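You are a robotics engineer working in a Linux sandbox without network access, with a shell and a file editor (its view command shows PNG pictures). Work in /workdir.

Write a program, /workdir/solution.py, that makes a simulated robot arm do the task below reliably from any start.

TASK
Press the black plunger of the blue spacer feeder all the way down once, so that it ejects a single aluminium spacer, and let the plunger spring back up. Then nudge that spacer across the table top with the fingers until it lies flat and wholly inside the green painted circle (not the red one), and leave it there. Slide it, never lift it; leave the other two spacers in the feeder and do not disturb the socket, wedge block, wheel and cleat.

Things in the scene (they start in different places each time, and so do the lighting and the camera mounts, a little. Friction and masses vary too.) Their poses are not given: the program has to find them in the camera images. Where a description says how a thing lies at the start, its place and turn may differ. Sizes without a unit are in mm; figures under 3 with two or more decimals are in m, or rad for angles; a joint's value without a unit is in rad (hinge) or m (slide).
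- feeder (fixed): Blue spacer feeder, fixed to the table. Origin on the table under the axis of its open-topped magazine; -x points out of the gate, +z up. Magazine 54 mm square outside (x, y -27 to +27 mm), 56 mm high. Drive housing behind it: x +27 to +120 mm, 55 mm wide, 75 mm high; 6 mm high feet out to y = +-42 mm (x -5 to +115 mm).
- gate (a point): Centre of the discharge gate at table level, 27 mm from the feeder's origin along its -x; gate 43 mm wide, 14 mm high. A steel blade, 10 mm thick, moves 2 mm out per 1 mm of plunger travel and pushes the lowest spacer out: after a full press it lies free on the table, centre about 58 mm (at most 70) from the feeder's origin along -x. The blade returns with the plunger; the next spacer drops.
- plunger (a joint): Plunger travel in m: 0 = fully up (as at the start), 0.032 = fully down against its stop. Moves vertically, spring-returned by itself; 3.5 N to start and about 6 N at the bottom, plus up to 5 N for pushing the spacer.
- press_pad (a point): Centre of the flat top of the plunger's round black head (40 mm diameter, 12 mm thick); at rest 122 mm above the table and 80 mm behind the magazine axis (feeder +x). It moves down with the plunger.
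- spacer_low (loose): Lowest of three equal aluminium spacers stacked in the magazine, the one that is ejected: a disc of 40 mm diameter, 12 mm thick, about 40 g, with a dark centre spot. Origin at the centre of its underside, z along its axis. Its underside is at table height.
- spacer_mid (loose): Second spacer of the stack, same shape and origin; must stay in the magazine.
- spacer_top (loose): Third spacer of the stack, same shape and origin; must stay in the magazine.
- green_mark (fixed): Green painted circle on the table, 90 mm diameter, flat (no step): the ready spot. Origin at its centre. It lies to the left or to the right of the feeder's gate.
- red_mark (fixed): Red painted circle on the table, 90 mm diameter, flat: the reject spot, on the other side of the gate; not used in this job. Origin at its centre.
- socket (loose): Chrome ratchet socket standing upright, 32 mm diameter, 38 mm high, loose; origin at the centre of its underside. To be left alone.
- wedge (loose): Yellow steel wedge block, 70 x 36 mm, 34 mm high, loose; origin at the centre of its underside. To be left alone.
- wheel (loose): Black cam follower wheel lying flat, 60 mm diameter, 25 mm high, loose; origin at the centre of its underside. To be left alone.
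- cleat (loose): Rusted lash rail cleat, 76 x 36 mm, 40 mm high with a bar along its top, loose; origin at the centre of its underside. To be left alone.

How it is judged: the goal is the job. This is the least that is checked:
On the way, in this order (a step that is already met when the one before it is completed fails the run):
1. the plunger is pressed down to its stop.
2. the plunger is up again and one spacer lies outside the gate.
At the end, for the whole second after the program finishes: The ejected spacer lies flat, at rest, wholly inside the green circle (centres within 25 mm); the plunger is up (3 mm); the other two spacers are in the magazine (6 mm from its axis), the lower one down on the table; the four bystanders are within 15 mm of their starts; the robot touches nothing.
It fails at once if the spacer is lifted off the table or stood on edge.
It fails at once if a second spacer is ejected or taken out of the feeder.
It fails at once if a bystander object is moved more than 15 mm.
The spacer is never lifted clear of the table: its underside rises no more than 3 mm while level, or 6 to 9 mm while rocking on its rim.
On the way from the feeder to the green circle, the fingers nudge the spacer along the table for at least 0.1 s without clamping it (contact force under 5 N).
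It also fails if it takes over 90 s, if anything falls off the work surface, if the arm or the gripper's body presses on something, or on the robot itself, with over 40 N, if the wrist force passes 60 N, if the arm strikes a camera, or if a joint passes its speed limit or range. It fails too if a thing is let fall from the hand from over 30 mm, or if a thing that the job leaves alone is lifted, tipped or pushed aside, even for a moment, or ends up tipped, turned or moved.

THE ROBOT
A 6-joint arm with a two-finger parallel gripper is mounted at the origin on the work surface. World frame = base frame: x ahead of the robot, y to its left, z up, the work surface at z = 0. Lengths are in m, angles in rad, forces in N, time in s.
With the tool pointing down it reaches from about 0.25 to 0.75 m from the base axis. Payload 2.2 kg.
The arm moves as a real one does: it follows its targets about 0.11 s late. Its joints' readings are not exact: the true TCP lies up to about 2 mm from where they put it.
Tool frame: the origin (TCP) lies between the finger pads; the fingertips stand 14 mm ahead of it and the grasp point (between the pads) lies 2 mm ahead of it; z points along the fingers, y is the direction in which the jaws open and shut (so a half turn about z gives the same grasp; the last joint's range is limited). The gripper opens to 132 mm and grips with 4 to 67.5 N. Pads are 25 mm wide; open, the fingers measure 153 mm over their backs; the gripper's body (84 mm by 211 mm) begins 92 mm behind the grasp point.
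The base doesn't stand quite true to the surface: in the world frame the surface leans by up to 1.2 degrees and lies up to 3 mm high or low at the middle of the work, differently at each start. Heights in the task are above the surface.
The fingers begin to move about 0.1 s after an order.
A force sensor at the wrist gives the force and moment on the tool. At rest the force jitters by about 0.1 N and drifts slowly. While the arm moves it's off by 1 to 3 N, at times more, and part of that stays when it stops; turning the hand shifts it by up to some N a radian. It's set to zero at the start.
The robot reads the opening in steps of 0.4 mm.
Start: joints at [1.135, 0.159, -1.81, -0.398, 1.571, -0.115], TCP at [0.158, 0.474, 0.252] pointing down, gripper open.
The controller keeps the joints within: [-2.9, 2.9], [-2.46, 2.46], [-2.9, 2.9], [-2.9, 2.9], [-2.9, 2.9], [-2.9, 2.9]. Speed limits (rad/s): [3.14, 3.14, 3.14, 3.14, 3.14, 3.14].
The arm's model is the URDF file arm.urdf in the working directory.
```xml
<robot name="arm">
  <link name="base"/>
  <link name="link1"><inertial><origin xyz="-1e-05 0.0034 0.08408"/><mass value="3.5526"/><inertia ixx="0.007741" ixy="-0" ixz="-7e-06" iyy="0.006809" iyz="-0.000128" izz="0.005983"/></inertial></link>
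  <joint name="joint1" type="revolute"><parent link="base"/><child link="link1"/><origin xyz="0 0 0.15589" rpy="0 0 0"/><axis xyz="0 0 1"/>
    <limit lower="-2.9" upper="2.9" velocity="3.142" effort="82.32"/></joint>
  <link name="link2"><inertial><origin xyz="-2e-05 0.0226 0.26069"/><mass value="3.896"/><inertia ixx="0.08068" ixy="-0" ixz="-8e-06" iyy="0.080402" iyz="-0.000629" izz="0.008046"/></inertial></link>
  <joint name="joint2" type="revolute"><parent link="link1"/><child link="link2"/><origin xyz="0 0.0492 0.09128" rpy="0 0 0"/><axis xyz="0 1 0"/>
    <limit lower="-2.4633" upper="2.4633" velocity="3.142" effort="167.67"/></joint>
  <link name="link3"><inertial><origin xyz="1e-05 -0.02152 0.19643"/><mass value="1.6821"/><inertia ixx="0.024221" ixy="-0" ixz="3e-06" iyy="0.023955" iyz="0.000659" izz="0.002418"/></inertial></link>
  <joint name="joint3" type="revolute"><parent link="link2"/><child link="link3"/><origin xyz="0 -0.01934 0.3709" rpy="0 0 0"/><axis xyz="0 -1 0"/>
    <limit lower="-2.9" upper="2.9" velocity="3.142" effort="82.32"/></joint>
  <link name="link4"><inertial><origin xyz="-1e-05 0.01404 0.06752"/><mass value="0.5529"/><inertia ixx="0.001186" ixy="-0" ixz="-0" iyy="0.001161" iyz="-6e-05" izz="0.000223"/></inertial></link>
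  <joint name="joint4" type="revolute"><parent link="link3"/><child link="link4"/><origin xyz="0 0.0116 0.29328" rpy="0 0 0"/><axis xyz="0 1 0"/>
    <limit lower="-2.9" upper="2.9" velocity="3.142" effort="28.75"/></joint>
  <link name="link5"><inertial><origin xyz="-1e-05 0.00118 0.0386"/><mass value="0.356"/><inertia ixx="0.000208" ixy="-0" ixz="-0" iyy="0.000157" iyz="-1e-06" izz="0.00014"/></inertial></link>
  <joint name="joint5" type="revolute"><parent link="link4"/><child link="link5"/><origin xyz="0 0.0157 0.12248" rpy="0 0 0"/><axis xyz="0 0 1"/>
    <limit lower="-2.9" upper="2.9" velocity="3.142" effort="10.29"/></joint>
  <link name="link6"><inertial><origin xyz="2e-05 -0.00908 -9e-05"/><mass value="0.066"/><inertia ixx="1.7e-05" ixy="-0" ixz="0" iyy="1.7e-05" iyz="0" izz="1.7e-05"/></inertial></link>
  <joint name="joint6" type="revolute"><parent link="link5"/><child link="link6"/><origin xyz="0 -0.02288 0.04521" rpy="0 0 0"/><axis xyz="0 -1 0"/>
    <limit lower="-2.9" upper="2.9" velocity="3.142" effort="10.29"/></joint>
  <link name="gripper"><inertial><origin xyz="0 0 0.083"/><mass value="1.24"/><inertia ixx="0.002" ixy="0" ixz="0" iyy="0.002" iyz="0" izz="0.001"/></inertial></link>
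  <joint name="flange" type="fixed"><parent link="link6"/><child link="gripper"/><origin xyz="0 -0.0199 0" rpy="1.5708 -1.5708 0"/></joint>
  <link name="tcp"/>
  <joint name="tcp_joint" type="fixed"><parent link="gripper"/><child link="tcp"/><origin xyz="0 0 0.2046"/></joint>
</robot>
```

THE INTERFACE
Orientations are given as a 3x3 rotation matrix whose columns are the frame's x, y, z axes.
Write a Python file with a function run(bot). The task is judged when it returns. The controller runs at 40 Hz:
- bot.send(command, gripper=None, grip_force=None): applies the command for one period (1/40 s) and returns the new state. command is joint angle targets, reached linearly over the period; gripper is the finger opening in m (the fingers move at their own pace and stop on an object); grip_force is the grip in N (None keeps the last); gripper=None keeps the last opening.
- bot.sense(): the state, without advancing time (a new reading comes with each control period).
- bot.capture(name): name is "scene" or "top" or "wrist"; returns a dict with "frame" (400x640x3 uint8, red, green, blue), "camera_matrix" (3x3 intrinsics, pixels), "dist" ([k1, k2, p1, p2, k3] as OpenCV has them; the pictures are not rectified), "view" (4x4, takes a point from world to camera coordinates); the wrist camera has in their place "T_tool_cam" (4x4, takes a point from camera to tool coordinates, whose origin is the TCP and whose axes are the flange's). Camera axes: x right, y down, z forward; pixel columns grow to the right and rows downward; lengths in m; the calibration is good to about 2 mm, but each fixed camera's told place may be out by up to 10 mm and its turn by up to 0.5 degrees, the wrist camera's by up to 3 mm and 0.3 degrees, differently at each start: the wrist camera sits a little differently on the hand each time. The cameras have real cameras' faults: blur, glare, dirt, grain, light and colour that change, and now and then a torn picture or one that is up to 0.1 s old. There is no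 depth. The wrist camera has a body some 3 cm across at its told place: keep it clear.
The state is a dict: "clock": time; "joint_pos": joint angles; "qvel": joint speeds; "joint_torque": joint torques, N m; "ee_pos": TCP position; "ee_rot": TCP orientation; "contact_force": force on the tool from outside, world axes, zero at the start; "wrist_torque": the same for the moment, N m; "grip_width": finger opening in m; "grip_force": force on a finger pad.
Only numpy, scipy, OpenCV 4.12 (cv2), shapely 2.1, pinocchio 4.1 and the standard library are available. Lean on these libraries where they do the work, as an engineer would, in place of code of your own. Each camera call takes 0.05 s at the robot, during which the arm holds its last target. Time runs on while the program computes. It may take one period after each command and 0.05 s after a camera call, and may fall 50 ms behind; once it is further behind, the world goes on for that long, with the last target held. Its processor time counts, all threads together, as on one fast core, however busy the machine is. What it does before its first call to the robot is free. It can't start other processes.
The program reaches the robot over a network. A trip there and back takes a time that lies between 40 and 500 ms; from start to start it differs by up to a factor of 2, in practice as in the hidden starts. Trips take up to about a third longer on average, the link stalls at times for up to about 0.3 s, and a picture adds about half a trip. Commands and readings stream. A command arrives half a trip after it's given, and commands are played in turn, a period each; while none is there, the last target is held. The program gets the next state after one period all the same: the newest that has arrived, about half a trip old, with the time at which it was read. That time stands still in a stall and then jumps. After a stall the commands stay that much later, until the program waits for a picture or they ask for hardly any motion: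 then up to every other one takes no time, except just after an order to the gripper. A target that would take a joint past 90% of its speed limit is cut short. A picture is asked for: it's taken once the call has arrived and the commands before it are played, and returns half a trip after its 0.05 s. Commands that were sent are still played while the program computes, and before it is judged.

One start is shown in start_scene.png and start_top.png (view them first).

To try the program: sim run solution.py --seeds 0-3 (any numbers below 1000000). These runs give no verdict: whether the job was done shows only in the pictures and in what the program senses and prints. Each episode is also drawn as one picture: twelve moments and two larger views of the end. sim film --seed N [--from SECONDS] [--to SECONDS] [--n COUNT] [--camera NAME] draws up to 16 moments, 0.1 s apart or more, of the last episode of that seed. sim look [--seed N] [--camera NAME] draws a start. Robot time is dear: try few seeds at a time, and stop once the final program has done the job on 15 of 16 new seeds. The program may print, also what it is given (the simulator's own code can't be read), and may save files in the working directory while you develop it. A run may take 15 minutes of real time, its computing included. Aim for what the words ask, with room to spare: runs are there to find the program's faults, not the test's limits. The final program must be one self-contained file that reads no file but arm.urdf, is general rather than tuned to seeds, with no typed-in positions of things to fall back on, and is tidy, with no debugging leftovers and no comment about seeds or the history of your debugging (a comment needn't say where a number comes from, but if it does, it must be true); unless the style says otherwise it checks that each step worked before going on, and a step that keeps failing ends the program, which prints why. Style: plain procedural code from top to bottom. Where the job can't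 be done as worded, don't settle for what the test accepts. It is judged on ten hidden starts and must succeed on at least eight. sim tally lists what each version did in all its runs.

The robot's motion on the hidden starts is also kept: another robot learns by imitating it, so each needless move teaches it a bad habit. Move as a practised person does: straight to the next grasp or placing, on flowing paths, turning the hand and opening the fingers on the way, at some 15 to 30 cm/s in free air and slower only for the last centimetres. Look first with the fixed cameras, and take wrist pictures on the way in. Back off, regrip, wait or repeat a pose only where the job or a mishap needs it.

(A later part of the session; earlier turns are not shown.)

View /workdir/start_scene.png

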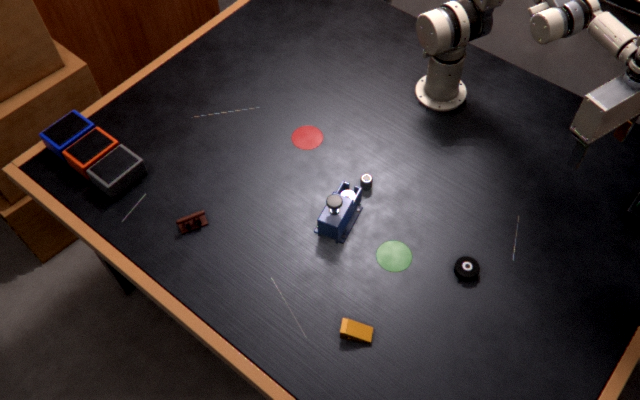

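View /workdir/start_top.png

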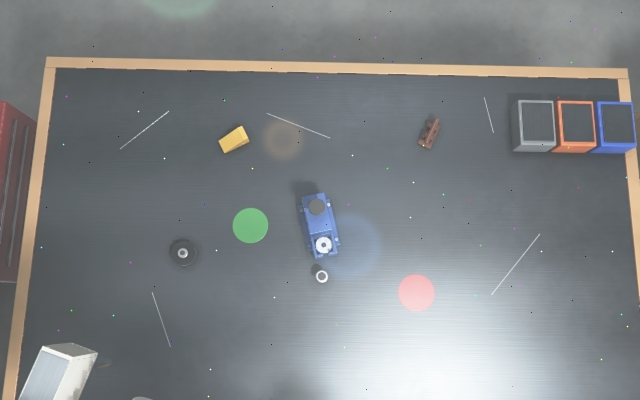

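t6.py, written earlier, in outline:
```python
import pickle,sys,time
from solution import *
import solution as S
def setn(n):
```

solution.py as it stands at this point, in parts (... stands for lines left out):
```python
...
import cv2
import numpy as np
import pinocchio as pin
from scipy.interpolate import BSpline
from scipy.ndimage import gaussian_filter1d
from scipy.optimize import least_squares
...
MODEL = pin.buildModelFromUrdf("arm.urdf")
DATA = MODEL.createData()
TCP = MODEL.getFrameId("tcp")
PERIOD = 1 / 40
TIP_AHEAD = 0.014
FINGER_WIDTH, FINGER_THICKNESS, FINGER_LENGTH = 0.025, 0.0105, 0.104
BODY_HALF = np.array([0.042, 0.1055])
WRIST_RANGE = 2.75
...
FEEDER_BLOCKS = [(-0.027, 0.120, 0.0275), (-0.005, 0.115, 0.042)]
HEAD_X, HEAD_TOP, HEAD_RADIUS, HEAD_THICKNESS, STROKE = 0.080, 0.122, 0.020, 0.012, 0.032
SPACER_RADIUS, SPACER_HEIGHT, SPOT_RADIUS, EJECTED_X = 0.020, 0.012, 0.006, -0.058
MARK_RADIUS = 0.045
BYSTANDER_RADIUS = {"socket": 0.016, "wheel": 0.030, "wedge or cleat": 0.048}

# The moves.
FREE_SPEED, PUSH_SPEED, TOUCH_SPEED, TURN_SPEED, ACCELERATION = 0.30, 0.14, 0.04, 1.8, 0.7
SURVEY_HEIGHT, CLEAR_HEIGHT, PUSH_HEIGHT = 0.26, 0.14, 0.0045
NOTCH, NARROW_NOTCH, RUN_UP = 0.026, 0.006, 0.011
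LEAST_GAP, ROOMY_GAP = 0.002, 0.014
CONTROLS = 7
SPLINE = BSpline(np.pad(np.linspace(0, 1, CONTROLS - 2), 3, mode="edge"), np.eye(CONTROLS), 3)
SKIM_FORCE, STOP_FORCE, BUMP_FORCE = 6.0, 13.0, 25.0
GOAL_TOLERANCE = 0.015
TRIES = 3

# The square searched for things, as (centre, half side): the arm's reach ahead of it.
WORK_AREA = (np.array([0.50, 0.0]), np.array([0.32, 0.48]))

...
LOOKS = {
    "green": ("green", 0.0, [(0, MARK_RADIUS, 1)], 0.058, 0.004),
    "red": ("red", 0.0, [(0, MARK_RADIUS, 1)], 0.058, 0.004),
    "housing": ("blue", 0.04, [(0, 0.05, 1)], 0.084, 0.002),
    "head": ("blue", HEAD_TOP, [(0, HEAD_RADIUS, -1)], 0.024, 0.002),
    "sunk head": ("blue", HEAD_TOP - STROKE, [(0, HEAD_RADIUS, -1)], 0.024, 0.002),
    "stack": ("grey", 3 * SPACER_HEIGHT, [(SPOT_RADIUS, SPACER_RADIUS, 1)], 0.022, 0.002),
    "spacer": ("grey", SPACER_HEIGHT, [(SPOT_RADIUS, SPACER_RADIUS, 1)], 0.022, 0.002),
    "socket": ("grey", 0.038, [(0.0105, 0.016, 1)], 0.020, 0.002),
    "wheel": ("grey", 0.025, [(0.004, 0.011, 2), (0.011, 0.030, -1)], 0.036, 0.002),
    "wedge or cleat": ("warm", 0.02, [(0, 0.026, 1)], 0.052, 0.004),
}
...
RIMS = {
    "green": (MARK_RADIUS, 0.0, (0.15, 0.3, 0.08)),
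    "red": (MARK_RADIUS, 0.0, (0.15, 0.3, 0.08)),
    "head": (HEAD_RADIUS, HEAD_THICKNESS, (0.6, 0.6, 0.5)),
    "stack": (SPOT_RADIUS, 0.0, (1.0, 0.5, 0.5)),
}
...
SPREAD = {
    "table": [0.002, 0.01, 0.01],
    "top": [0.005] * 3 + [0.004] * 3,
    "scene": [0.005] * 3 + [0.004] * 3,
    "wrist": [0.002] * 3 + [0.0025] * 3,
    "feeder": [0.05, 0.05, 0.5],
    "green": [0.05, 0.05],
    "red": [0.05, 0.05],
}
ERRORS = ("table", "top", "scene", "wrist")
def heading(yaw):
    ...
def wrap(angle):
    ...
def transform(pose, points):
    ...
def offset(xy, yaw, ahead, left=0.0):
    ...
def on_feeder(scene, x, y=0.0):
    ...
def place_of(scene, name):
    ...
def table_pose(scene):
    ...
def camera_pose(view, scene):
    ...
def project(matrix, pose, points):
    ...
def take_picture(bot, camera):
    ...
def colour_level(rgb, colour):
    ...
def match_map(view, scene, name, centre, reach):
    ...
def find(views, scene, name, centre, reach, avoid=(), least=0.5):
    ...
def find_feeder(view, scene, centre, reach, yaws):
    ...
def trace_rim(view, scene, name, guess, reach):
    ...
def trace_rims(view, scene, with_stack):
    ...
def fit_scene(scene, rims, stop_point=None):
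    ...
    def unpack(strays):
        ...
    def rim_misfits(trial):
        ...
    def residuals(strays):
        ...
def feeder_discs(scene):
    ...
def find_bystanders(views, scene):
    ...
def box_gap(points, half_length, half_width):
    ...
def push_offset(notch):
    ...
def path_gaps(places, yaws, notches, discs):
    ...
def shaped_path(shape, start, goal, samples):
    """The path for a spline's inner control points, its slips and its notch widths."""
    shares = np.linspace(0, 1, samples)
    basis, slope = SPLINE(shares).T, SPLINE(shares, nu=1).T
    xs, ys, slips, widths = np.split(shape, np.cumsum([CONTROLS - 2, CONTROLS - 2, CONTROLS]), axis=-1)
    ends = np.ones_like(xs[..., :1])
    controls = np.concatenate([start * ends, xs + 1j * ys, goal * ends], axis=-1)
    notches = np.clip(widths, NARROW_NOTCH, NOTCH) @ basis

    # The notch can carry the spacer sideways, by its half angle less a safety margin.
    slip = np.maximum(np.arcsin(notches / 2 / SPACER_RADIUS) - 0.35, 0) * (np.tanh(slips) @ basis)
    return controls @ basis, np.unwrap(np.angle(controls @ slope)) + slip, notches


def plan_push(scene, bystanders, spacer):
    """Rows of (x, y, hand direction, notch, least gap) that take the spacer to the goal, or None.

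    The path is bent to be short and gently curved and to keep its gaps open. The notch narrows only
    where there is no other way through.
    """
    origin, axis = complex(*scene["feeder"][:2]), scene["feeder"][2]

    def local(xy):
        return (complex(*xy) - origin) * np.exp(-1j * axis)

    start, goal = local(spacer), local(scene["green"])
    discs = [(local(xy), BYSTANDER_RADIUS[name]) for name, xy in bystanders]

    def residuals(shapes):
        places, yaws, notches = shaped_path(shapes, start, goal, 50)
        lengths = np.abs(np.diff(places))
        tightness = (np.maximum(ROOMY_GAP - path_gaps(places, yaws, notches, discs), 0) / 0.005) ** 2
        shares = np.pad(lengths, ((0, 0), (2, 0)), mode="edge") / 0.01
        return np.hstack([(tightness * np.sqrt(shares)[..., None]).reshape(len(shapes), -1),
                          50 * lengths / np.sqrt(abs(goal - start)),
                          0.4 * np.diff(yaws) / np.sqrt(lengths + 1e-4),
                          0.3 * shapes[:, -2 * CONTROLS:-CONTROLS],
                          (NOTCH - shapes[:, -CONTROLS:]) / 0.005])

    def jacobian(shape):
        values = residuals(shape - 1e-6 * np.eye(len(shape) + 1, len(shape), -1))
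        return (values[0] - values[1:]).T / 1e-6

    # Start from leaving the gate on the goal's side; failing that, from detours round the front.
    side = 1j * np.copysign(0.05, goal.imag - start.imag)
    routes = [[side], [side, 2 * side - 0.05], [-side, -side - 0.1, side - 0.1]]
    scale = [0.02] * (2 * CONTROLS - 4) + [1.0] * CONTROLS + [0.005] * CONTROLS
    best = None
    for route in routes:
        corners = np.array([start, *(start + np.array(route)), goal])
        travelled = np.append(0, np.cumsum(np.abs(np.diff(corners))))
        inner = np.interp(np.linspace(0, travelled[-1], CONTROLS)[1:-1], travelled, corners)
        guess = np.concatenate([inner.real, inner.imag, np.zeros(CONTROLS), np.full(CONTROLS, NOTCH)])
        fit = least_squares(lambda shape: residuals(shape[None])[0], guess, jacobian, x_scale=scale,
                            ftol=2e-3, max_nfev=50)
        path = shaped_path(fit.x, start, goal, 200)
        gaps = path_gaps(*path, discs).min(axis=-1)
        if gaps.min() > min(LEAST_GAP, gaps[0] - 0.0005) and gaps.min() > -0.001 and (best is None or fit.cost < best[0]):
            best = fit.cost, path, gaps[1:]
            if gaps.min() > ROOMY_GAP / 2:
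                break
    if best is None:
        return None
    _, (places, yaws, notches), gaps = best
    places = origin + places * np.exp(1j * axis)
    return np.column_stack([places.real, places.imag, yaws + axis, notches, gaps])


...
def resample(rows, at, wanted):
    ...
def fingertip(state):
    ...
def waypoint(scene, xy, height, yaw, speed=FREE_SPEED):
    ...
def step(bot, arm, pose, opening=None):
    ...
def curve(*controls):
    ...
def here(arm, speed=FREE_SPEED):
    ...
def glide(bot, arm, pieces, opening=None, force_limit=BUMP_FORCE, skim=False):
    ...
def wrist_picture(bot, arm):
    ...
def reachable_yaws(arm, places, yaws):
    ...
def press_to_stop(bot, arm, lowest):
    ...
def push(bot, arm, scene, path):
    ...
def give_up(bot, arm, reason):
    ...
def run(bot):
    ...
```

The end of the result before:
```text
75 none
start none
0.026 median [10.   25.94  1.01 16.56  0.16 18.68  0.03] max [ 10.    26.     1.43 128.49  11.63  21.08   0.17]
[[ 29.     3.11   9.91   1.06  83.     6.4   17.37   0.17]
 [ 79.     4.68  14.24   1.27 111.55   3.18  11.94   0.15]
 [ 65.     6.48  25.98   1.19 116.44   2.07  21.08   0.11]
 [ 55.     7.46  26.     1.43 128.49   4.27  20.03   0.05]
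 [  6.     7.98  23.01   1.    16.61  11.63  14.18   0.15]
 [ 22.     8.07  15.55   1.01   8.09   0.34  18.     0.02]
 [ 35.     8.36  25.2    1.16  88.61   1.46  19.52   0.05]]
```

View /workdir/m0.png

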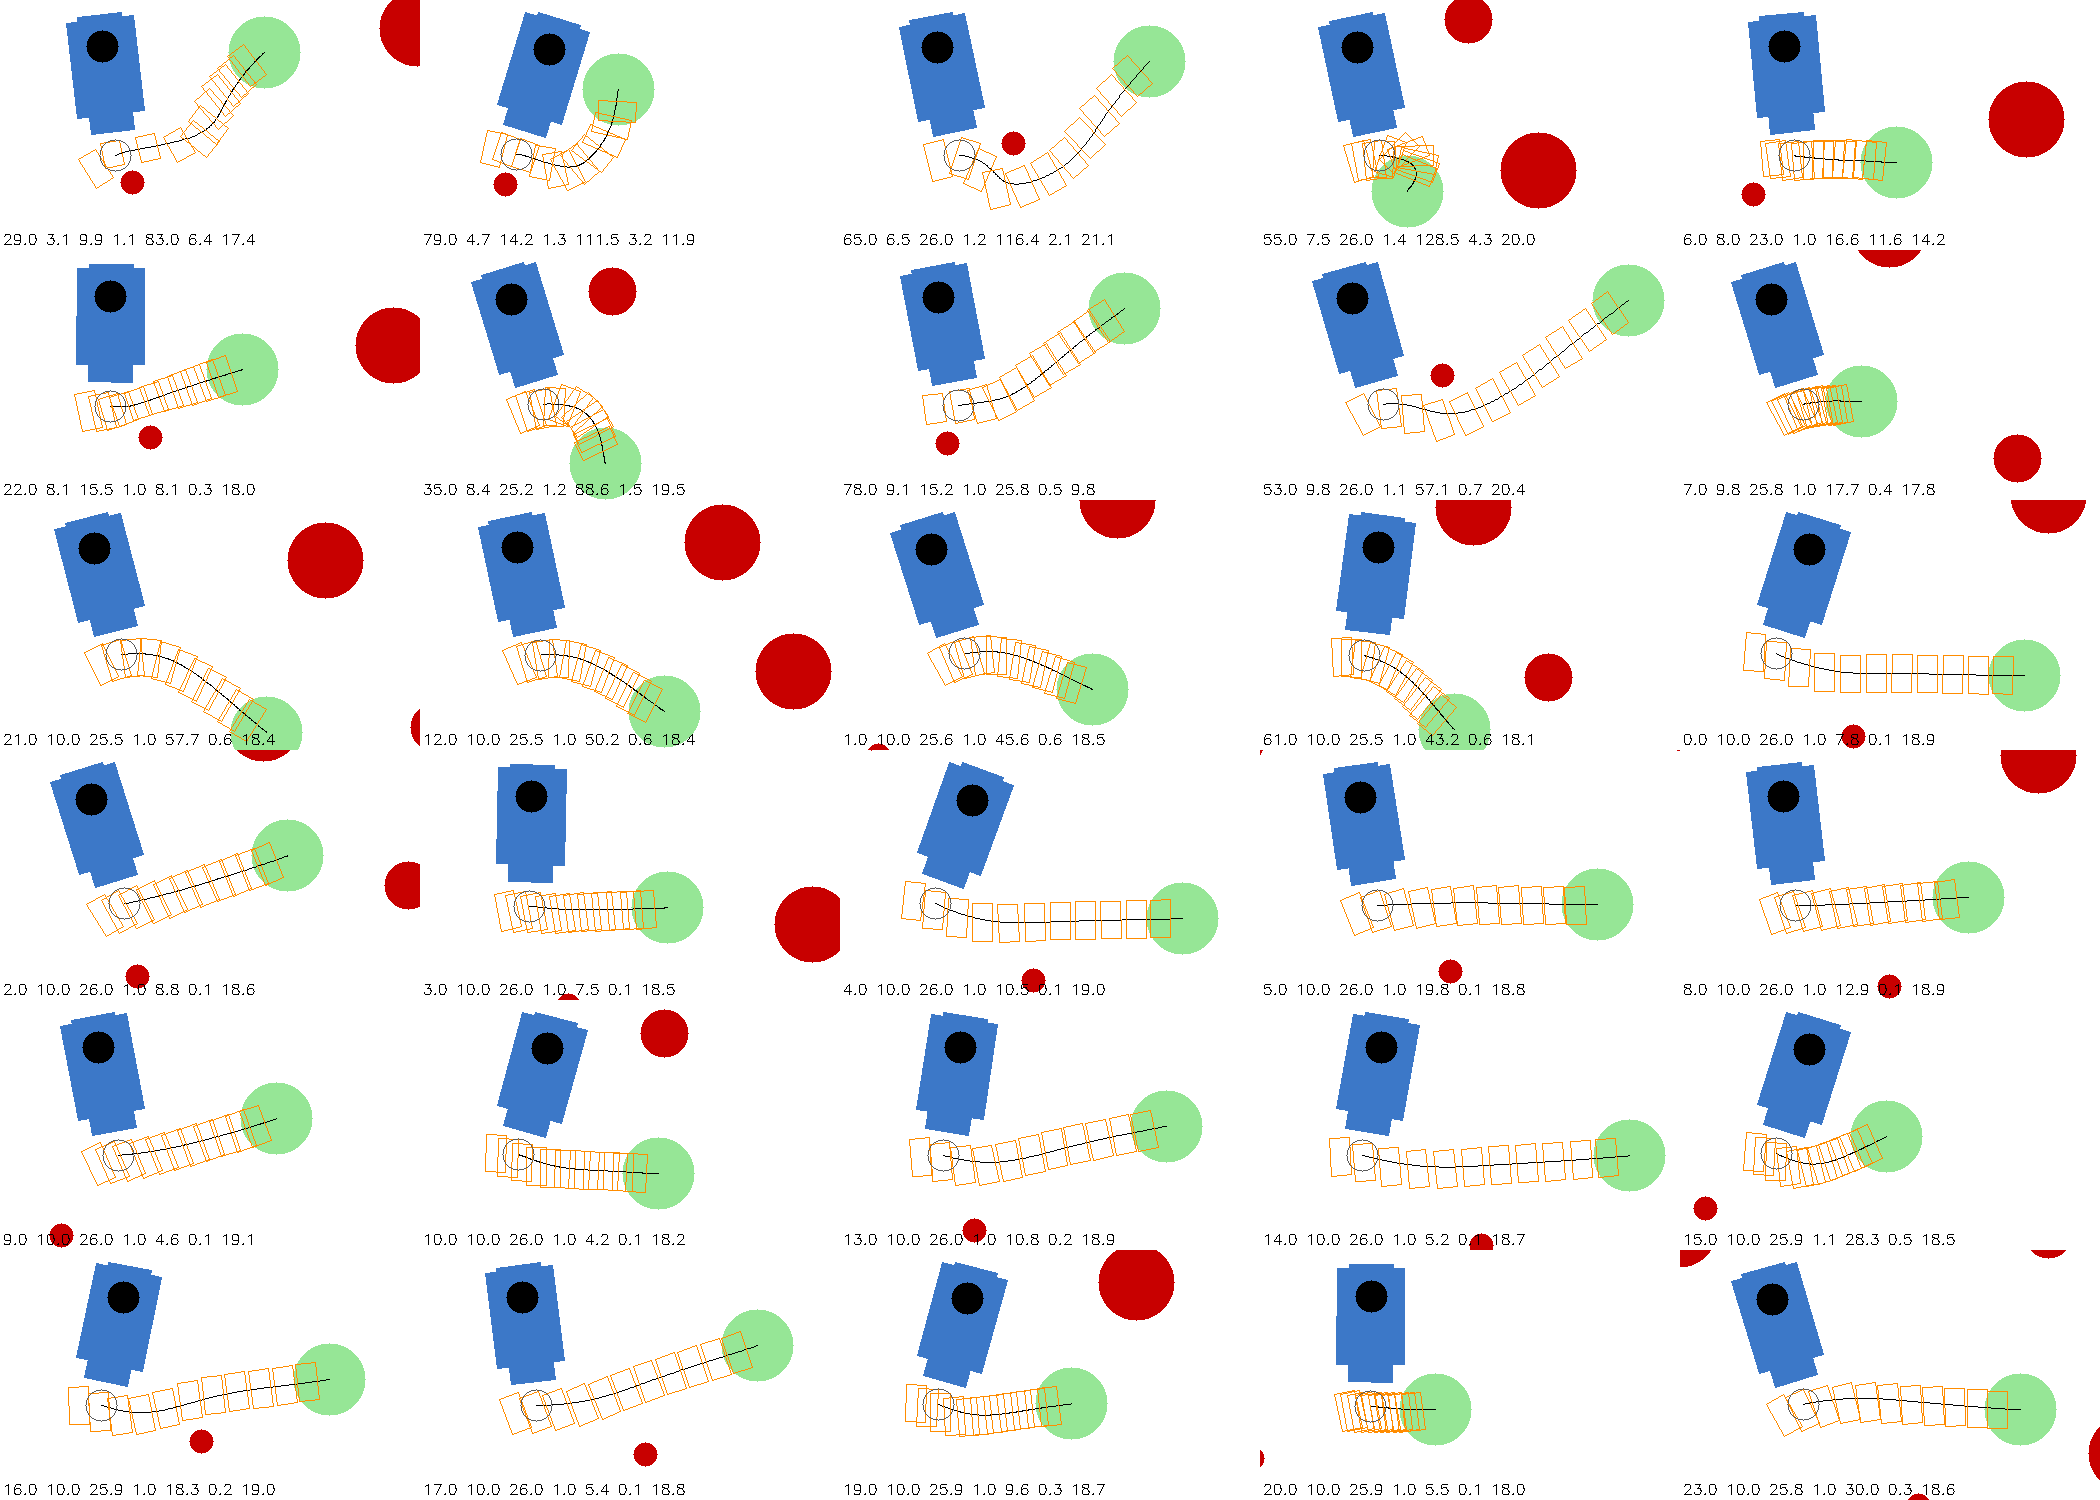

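```bash
cd /workdir; python3 - <<'E'
s=open('solution.py').read()
def rep(a,b):
    global s
    assert s.count(a)==1,a
    s=s.replace(a,b)
rep("np.clip(widths, NARROW_NOTCH, NOTCH)","np.clip(widths, *NOTCH_RANGE)")
rep("NOTCH, NARROW_NOTCH, RUN_UP = 0.026, 0.006, 0.011","NOTCH, NOTCH_RANGE, RUN_UP = 0.026, (0.004, 0.029), 0.011")
rep('''    # The notch can carry the spacer sideways, by its half angle less a safety margin.
    slip = np.maximum(np.arcsin(notches / 2 / SPACER_RADIUS) - 0.35, 0) * (np.tanh(slips) @ basis)''','''    # The notch can carry the spacer sideways by up to its half angle; only a part of that is used.
    slip = 0.7 * np.arcsin(notches / 2 / SPACER_RADIUS) ** 2 * (np.tanh(slips) @ basis)''')
rep('''                          0.3 * shapes[:, -2''','''                          5 * np.diff(np.log(lengths + 1e-5)),
                          0.3 * shapes[:, -2''')
rep("ftol=2e-3, max_nfev=50","ftol=1e-3, max_nfev=60")
open('solution.py','w').write(s)
E
cat > t7.py <<'E'
from t6 import *
rng=np.random.default_rng(0); V=list(L.values()); R=[];ims=[];bad=[]
for k in range(500):
    a,b,c=(V[i] for i in rng.integers(len(V),size=3)); scene=dict(a[0]); scene['green']=b[0]['green']; so=dict(c[1])['socket']; by=[('socket',so)]
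    sp=on_feeder(scene,-.057); f=scene['feeder']; loc=lambda p:(complex(*p)-complex(*f[:2]))*np.exp(-1j*f[2])
    if np.linalg.norm(so-sp)<.034 or np.linalg.norm(so-scene['green'])<.06 or box_gap(loc(scene['green'])-.05,.075,.042)<.025 or box_gap(loc(so)-.046,.074,.042)<.02: continue
    t=time.process_time(); p=plan_push(scene,by,sp); t=time.process_time()-t
    if p is None: bad.append(draw(scene,by,None,'none')); continue
    ds=np.linalg.norm(np.diff(p[:,:2],axis=0),axis=1)
    R.append((p[:,4].min()*1000,p[:,3].min()*1000,ds.sum()/np.linalg.norm(p[-1,:2]-sp),np.degrees(abs(np.diff(p[:,2])).sum()),np.degrees((abs(np.diff(p[:,2]))/ds).max())/1000,t))
    ims.append(draw(scene,by,p,' '.join(f'{x:.1f}' for x in R[-1])))
R=np.array(R); np.set_printoptions(precision=2,suppress=True); print(len(R),len(bad),'\n',np.percentile(R,[0,2,5,50,95,100],axis=0))
pick=list(dict.fromkeys(list(np.argsort(R[:,0])[:10])+list(np.argsort(-R[:,4])[:8])+list(np.argsort(-R[:,2])[:30])))
A=(bad[:8]+[ims[i] for i in pick])[:30]
cv2.imwrite('m0.png',np.vstack([np.hstack(A[r*5:r*5+5]) for r in range(6)]))
E
OMP_NUM_THREADS=1 python3 t6.py .026; OMP_NUM_THREADS=1 python3 t7.py
```

View /workdir/m0.png

```text
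75 none
start none
0.026 median [10.   25.94  1.   16.64  0.15 18.69  0.03] max [ 10.    26.     1.3  117.66   4.    27.35   0.28]
[[ 29.     3.46   8.96   1.05  51.97   1.4   15.4    0.28]
 [ 79.     4.68  13.14   1.27 110.3    1.13  11.18   0.17]
 [ 65.     6.69  25.99   1.26 117.66   1.37  27.35   0.15]
 [ 55.     7.83  25.95   1.3  112.28   4.    25.86   0.04]
 [ 22.     8.    15.56   1.01   9.61   0.19  20.45   0.03]
 [  6.     8.64  20.36   1.    14.49   0.71  13.63   0.03]
 [ 35.     8.96  25.36   1.15  87.71   1.43  22.18   0.04]]
472 7 
 [[  4.66   4.     1.     2.88   0.04   0.01]
 [  7.88  21.22   1.     3.92   0.05   0.02]
 [  9.26  24.22   1.     4.62   0.06   0.02]
 [ 10.    25.94   1.01  17.27   0.2    0.02]
 [ 10.    26.     1.13  73.01   0.94   0.04]
 [ 10.    26.1    5.05 263.52   6.27   0.22]]
```

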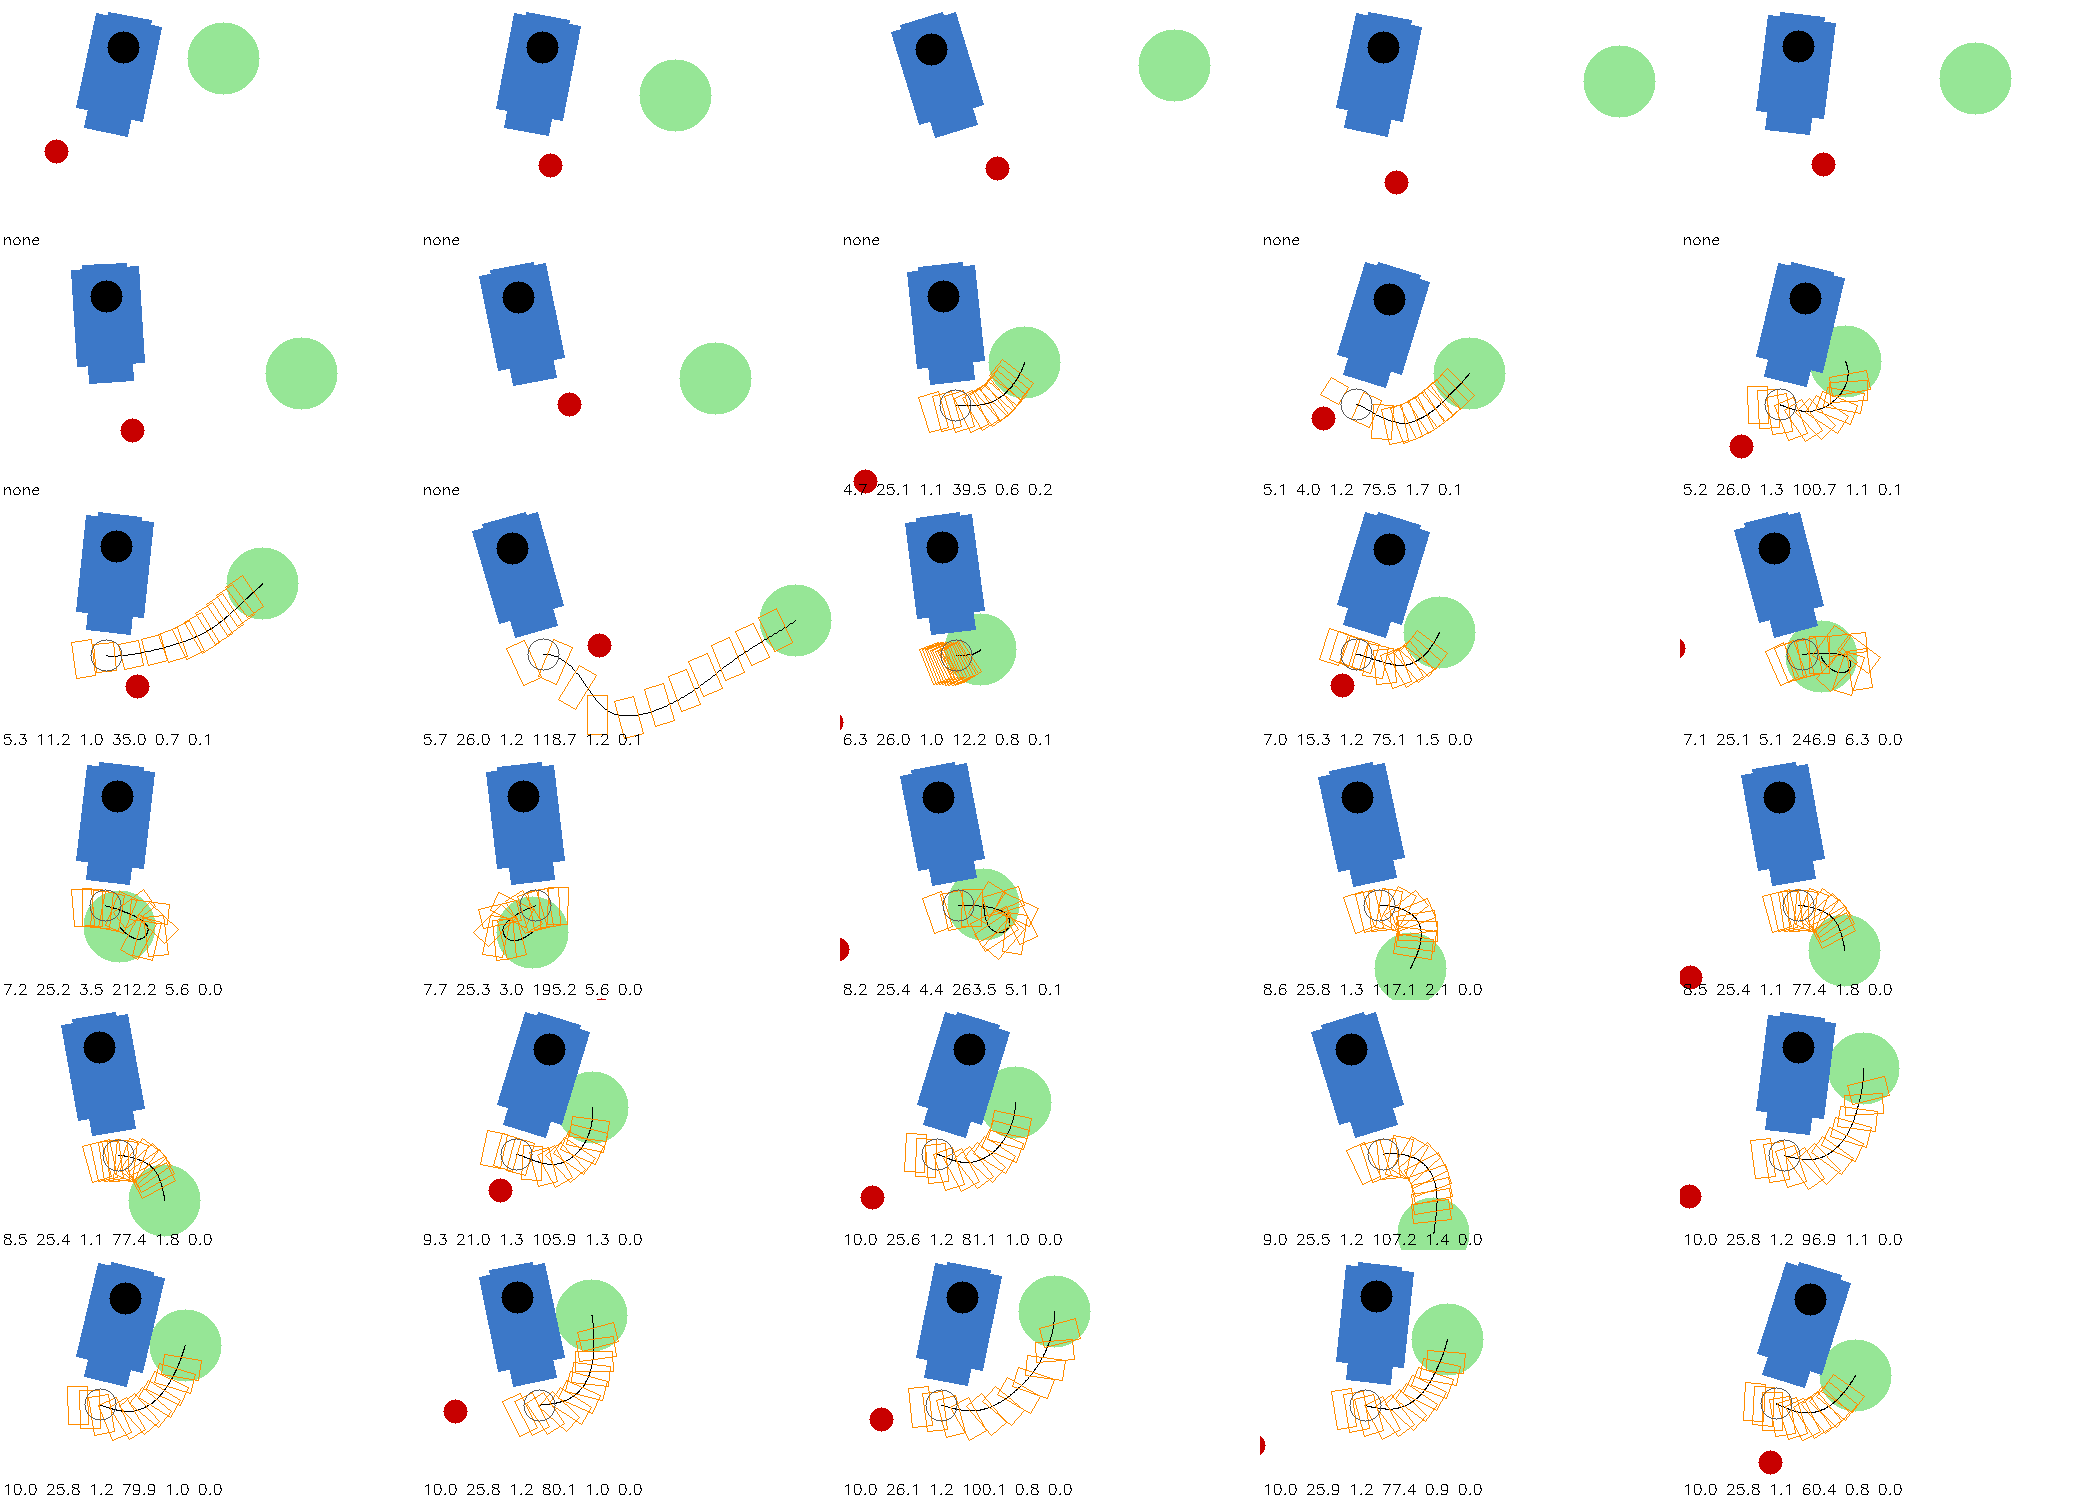

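```bash
cd /workdir; python3 - <<'E'
s=open('solution.py').read()
def rep(a,b):
    global s
    assert s.count(a)==1,a
    s=s.replace(a,b)
rep('''CONTROLS = 7
SPLINE = BSpline(np.pad(np.linspace(0, 1, CONTROLS - 2), 3, mode="edge"), np.eye(CONTROLS), 3)
''','''
# The spline that shapes a push. Its knots crowd towards the start, where room is scarce.
KNOTS = np.pad([0.0, 0.08, 0.2, 0.38, 0.64, 1.0], 3, mode="edge")
CONTROLS = len(KNOTS) - 4
SPLINE = BSpline(KNOTS, np.eye(CONTROLS), 3)
''')
rep("np.interp(np.linspace(0, travelled[-1], CONTROLS)[1:-1], travelled, corners)","np.interp(travelled[-1] * np.convolve(KNOTS[2:-2], np.ones(3) / 3, \"valid\"), travelled, corners)")
rep("routes = [[side], [side, 2 * side - 0.05],","routes = [[side * min(abs(goal.imag - start.imag) / 0.1, 1)], [side, 2 * side - 0.05],")
rep('''        tightness = (np.maximum(ROOMY_GAP - path_gaps(places, yaws, notches, discs), 0) / 0.005) ** 2
''','''        gaps = path_gaps(places, yaws, notches, discs)
        tightness = (np.maximum(ROOMY_GAP - gaps, 0) / 0.005) ** 2 + (np.maximum(0.005 - gaps, 0) / 0.001) ** 2
''')
open('solution.py','w').write(s)
E
OMP_NUM_THREADS=1 python3 t6.py .026; OMP_NUM_THREADS=1 python3 t7.py
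```

View /workdir/m0.png

```text
75 none
start none
0.026 median [10.   25.9   1.   16.86  0.19 17.96  0.03] max [ 10.    26.32   1.56 405.78   3.55  28.66   0.29]
[[ 29.     3.54   9.28   1.05  76.55   2.2   18.97   0.13]
 [ 79.     4.68  12.97   1.25 109.62   1.32  11.39   0.19]
 [ 65.     6.65  25.95   1.28 132.04   1.18  28.66   0.29]
 [ 55.     7.36  25.25   1.29 111.2    3.47  25.58   0.12]
 [ 22.     8.06  15.26   1.01   8.74   0.35  18.03   0.03]
 [  6.     8.36  20.68   1.    16.86   1.19  14.71   0.03]
 [ 35.     8.88  25.1    1.15  88.01   1.52  21.9    0.05]]
474 5 
 [[  2.82   4.01   1.     2.75   0.09   0.01]
 [  7.77  21.02   1.     4.31   0.1    0.01]
 [  9.17  24.13   1.     5.47   0.11   0.01]
 [ 10.    25.89   1.01  17.6    0.25   0.02]
 [ 10.    25.94   1.13  73.24   0.88   0.04]
 [ 10.    26.06   3.8  209.83   4.79   0.15]]
```

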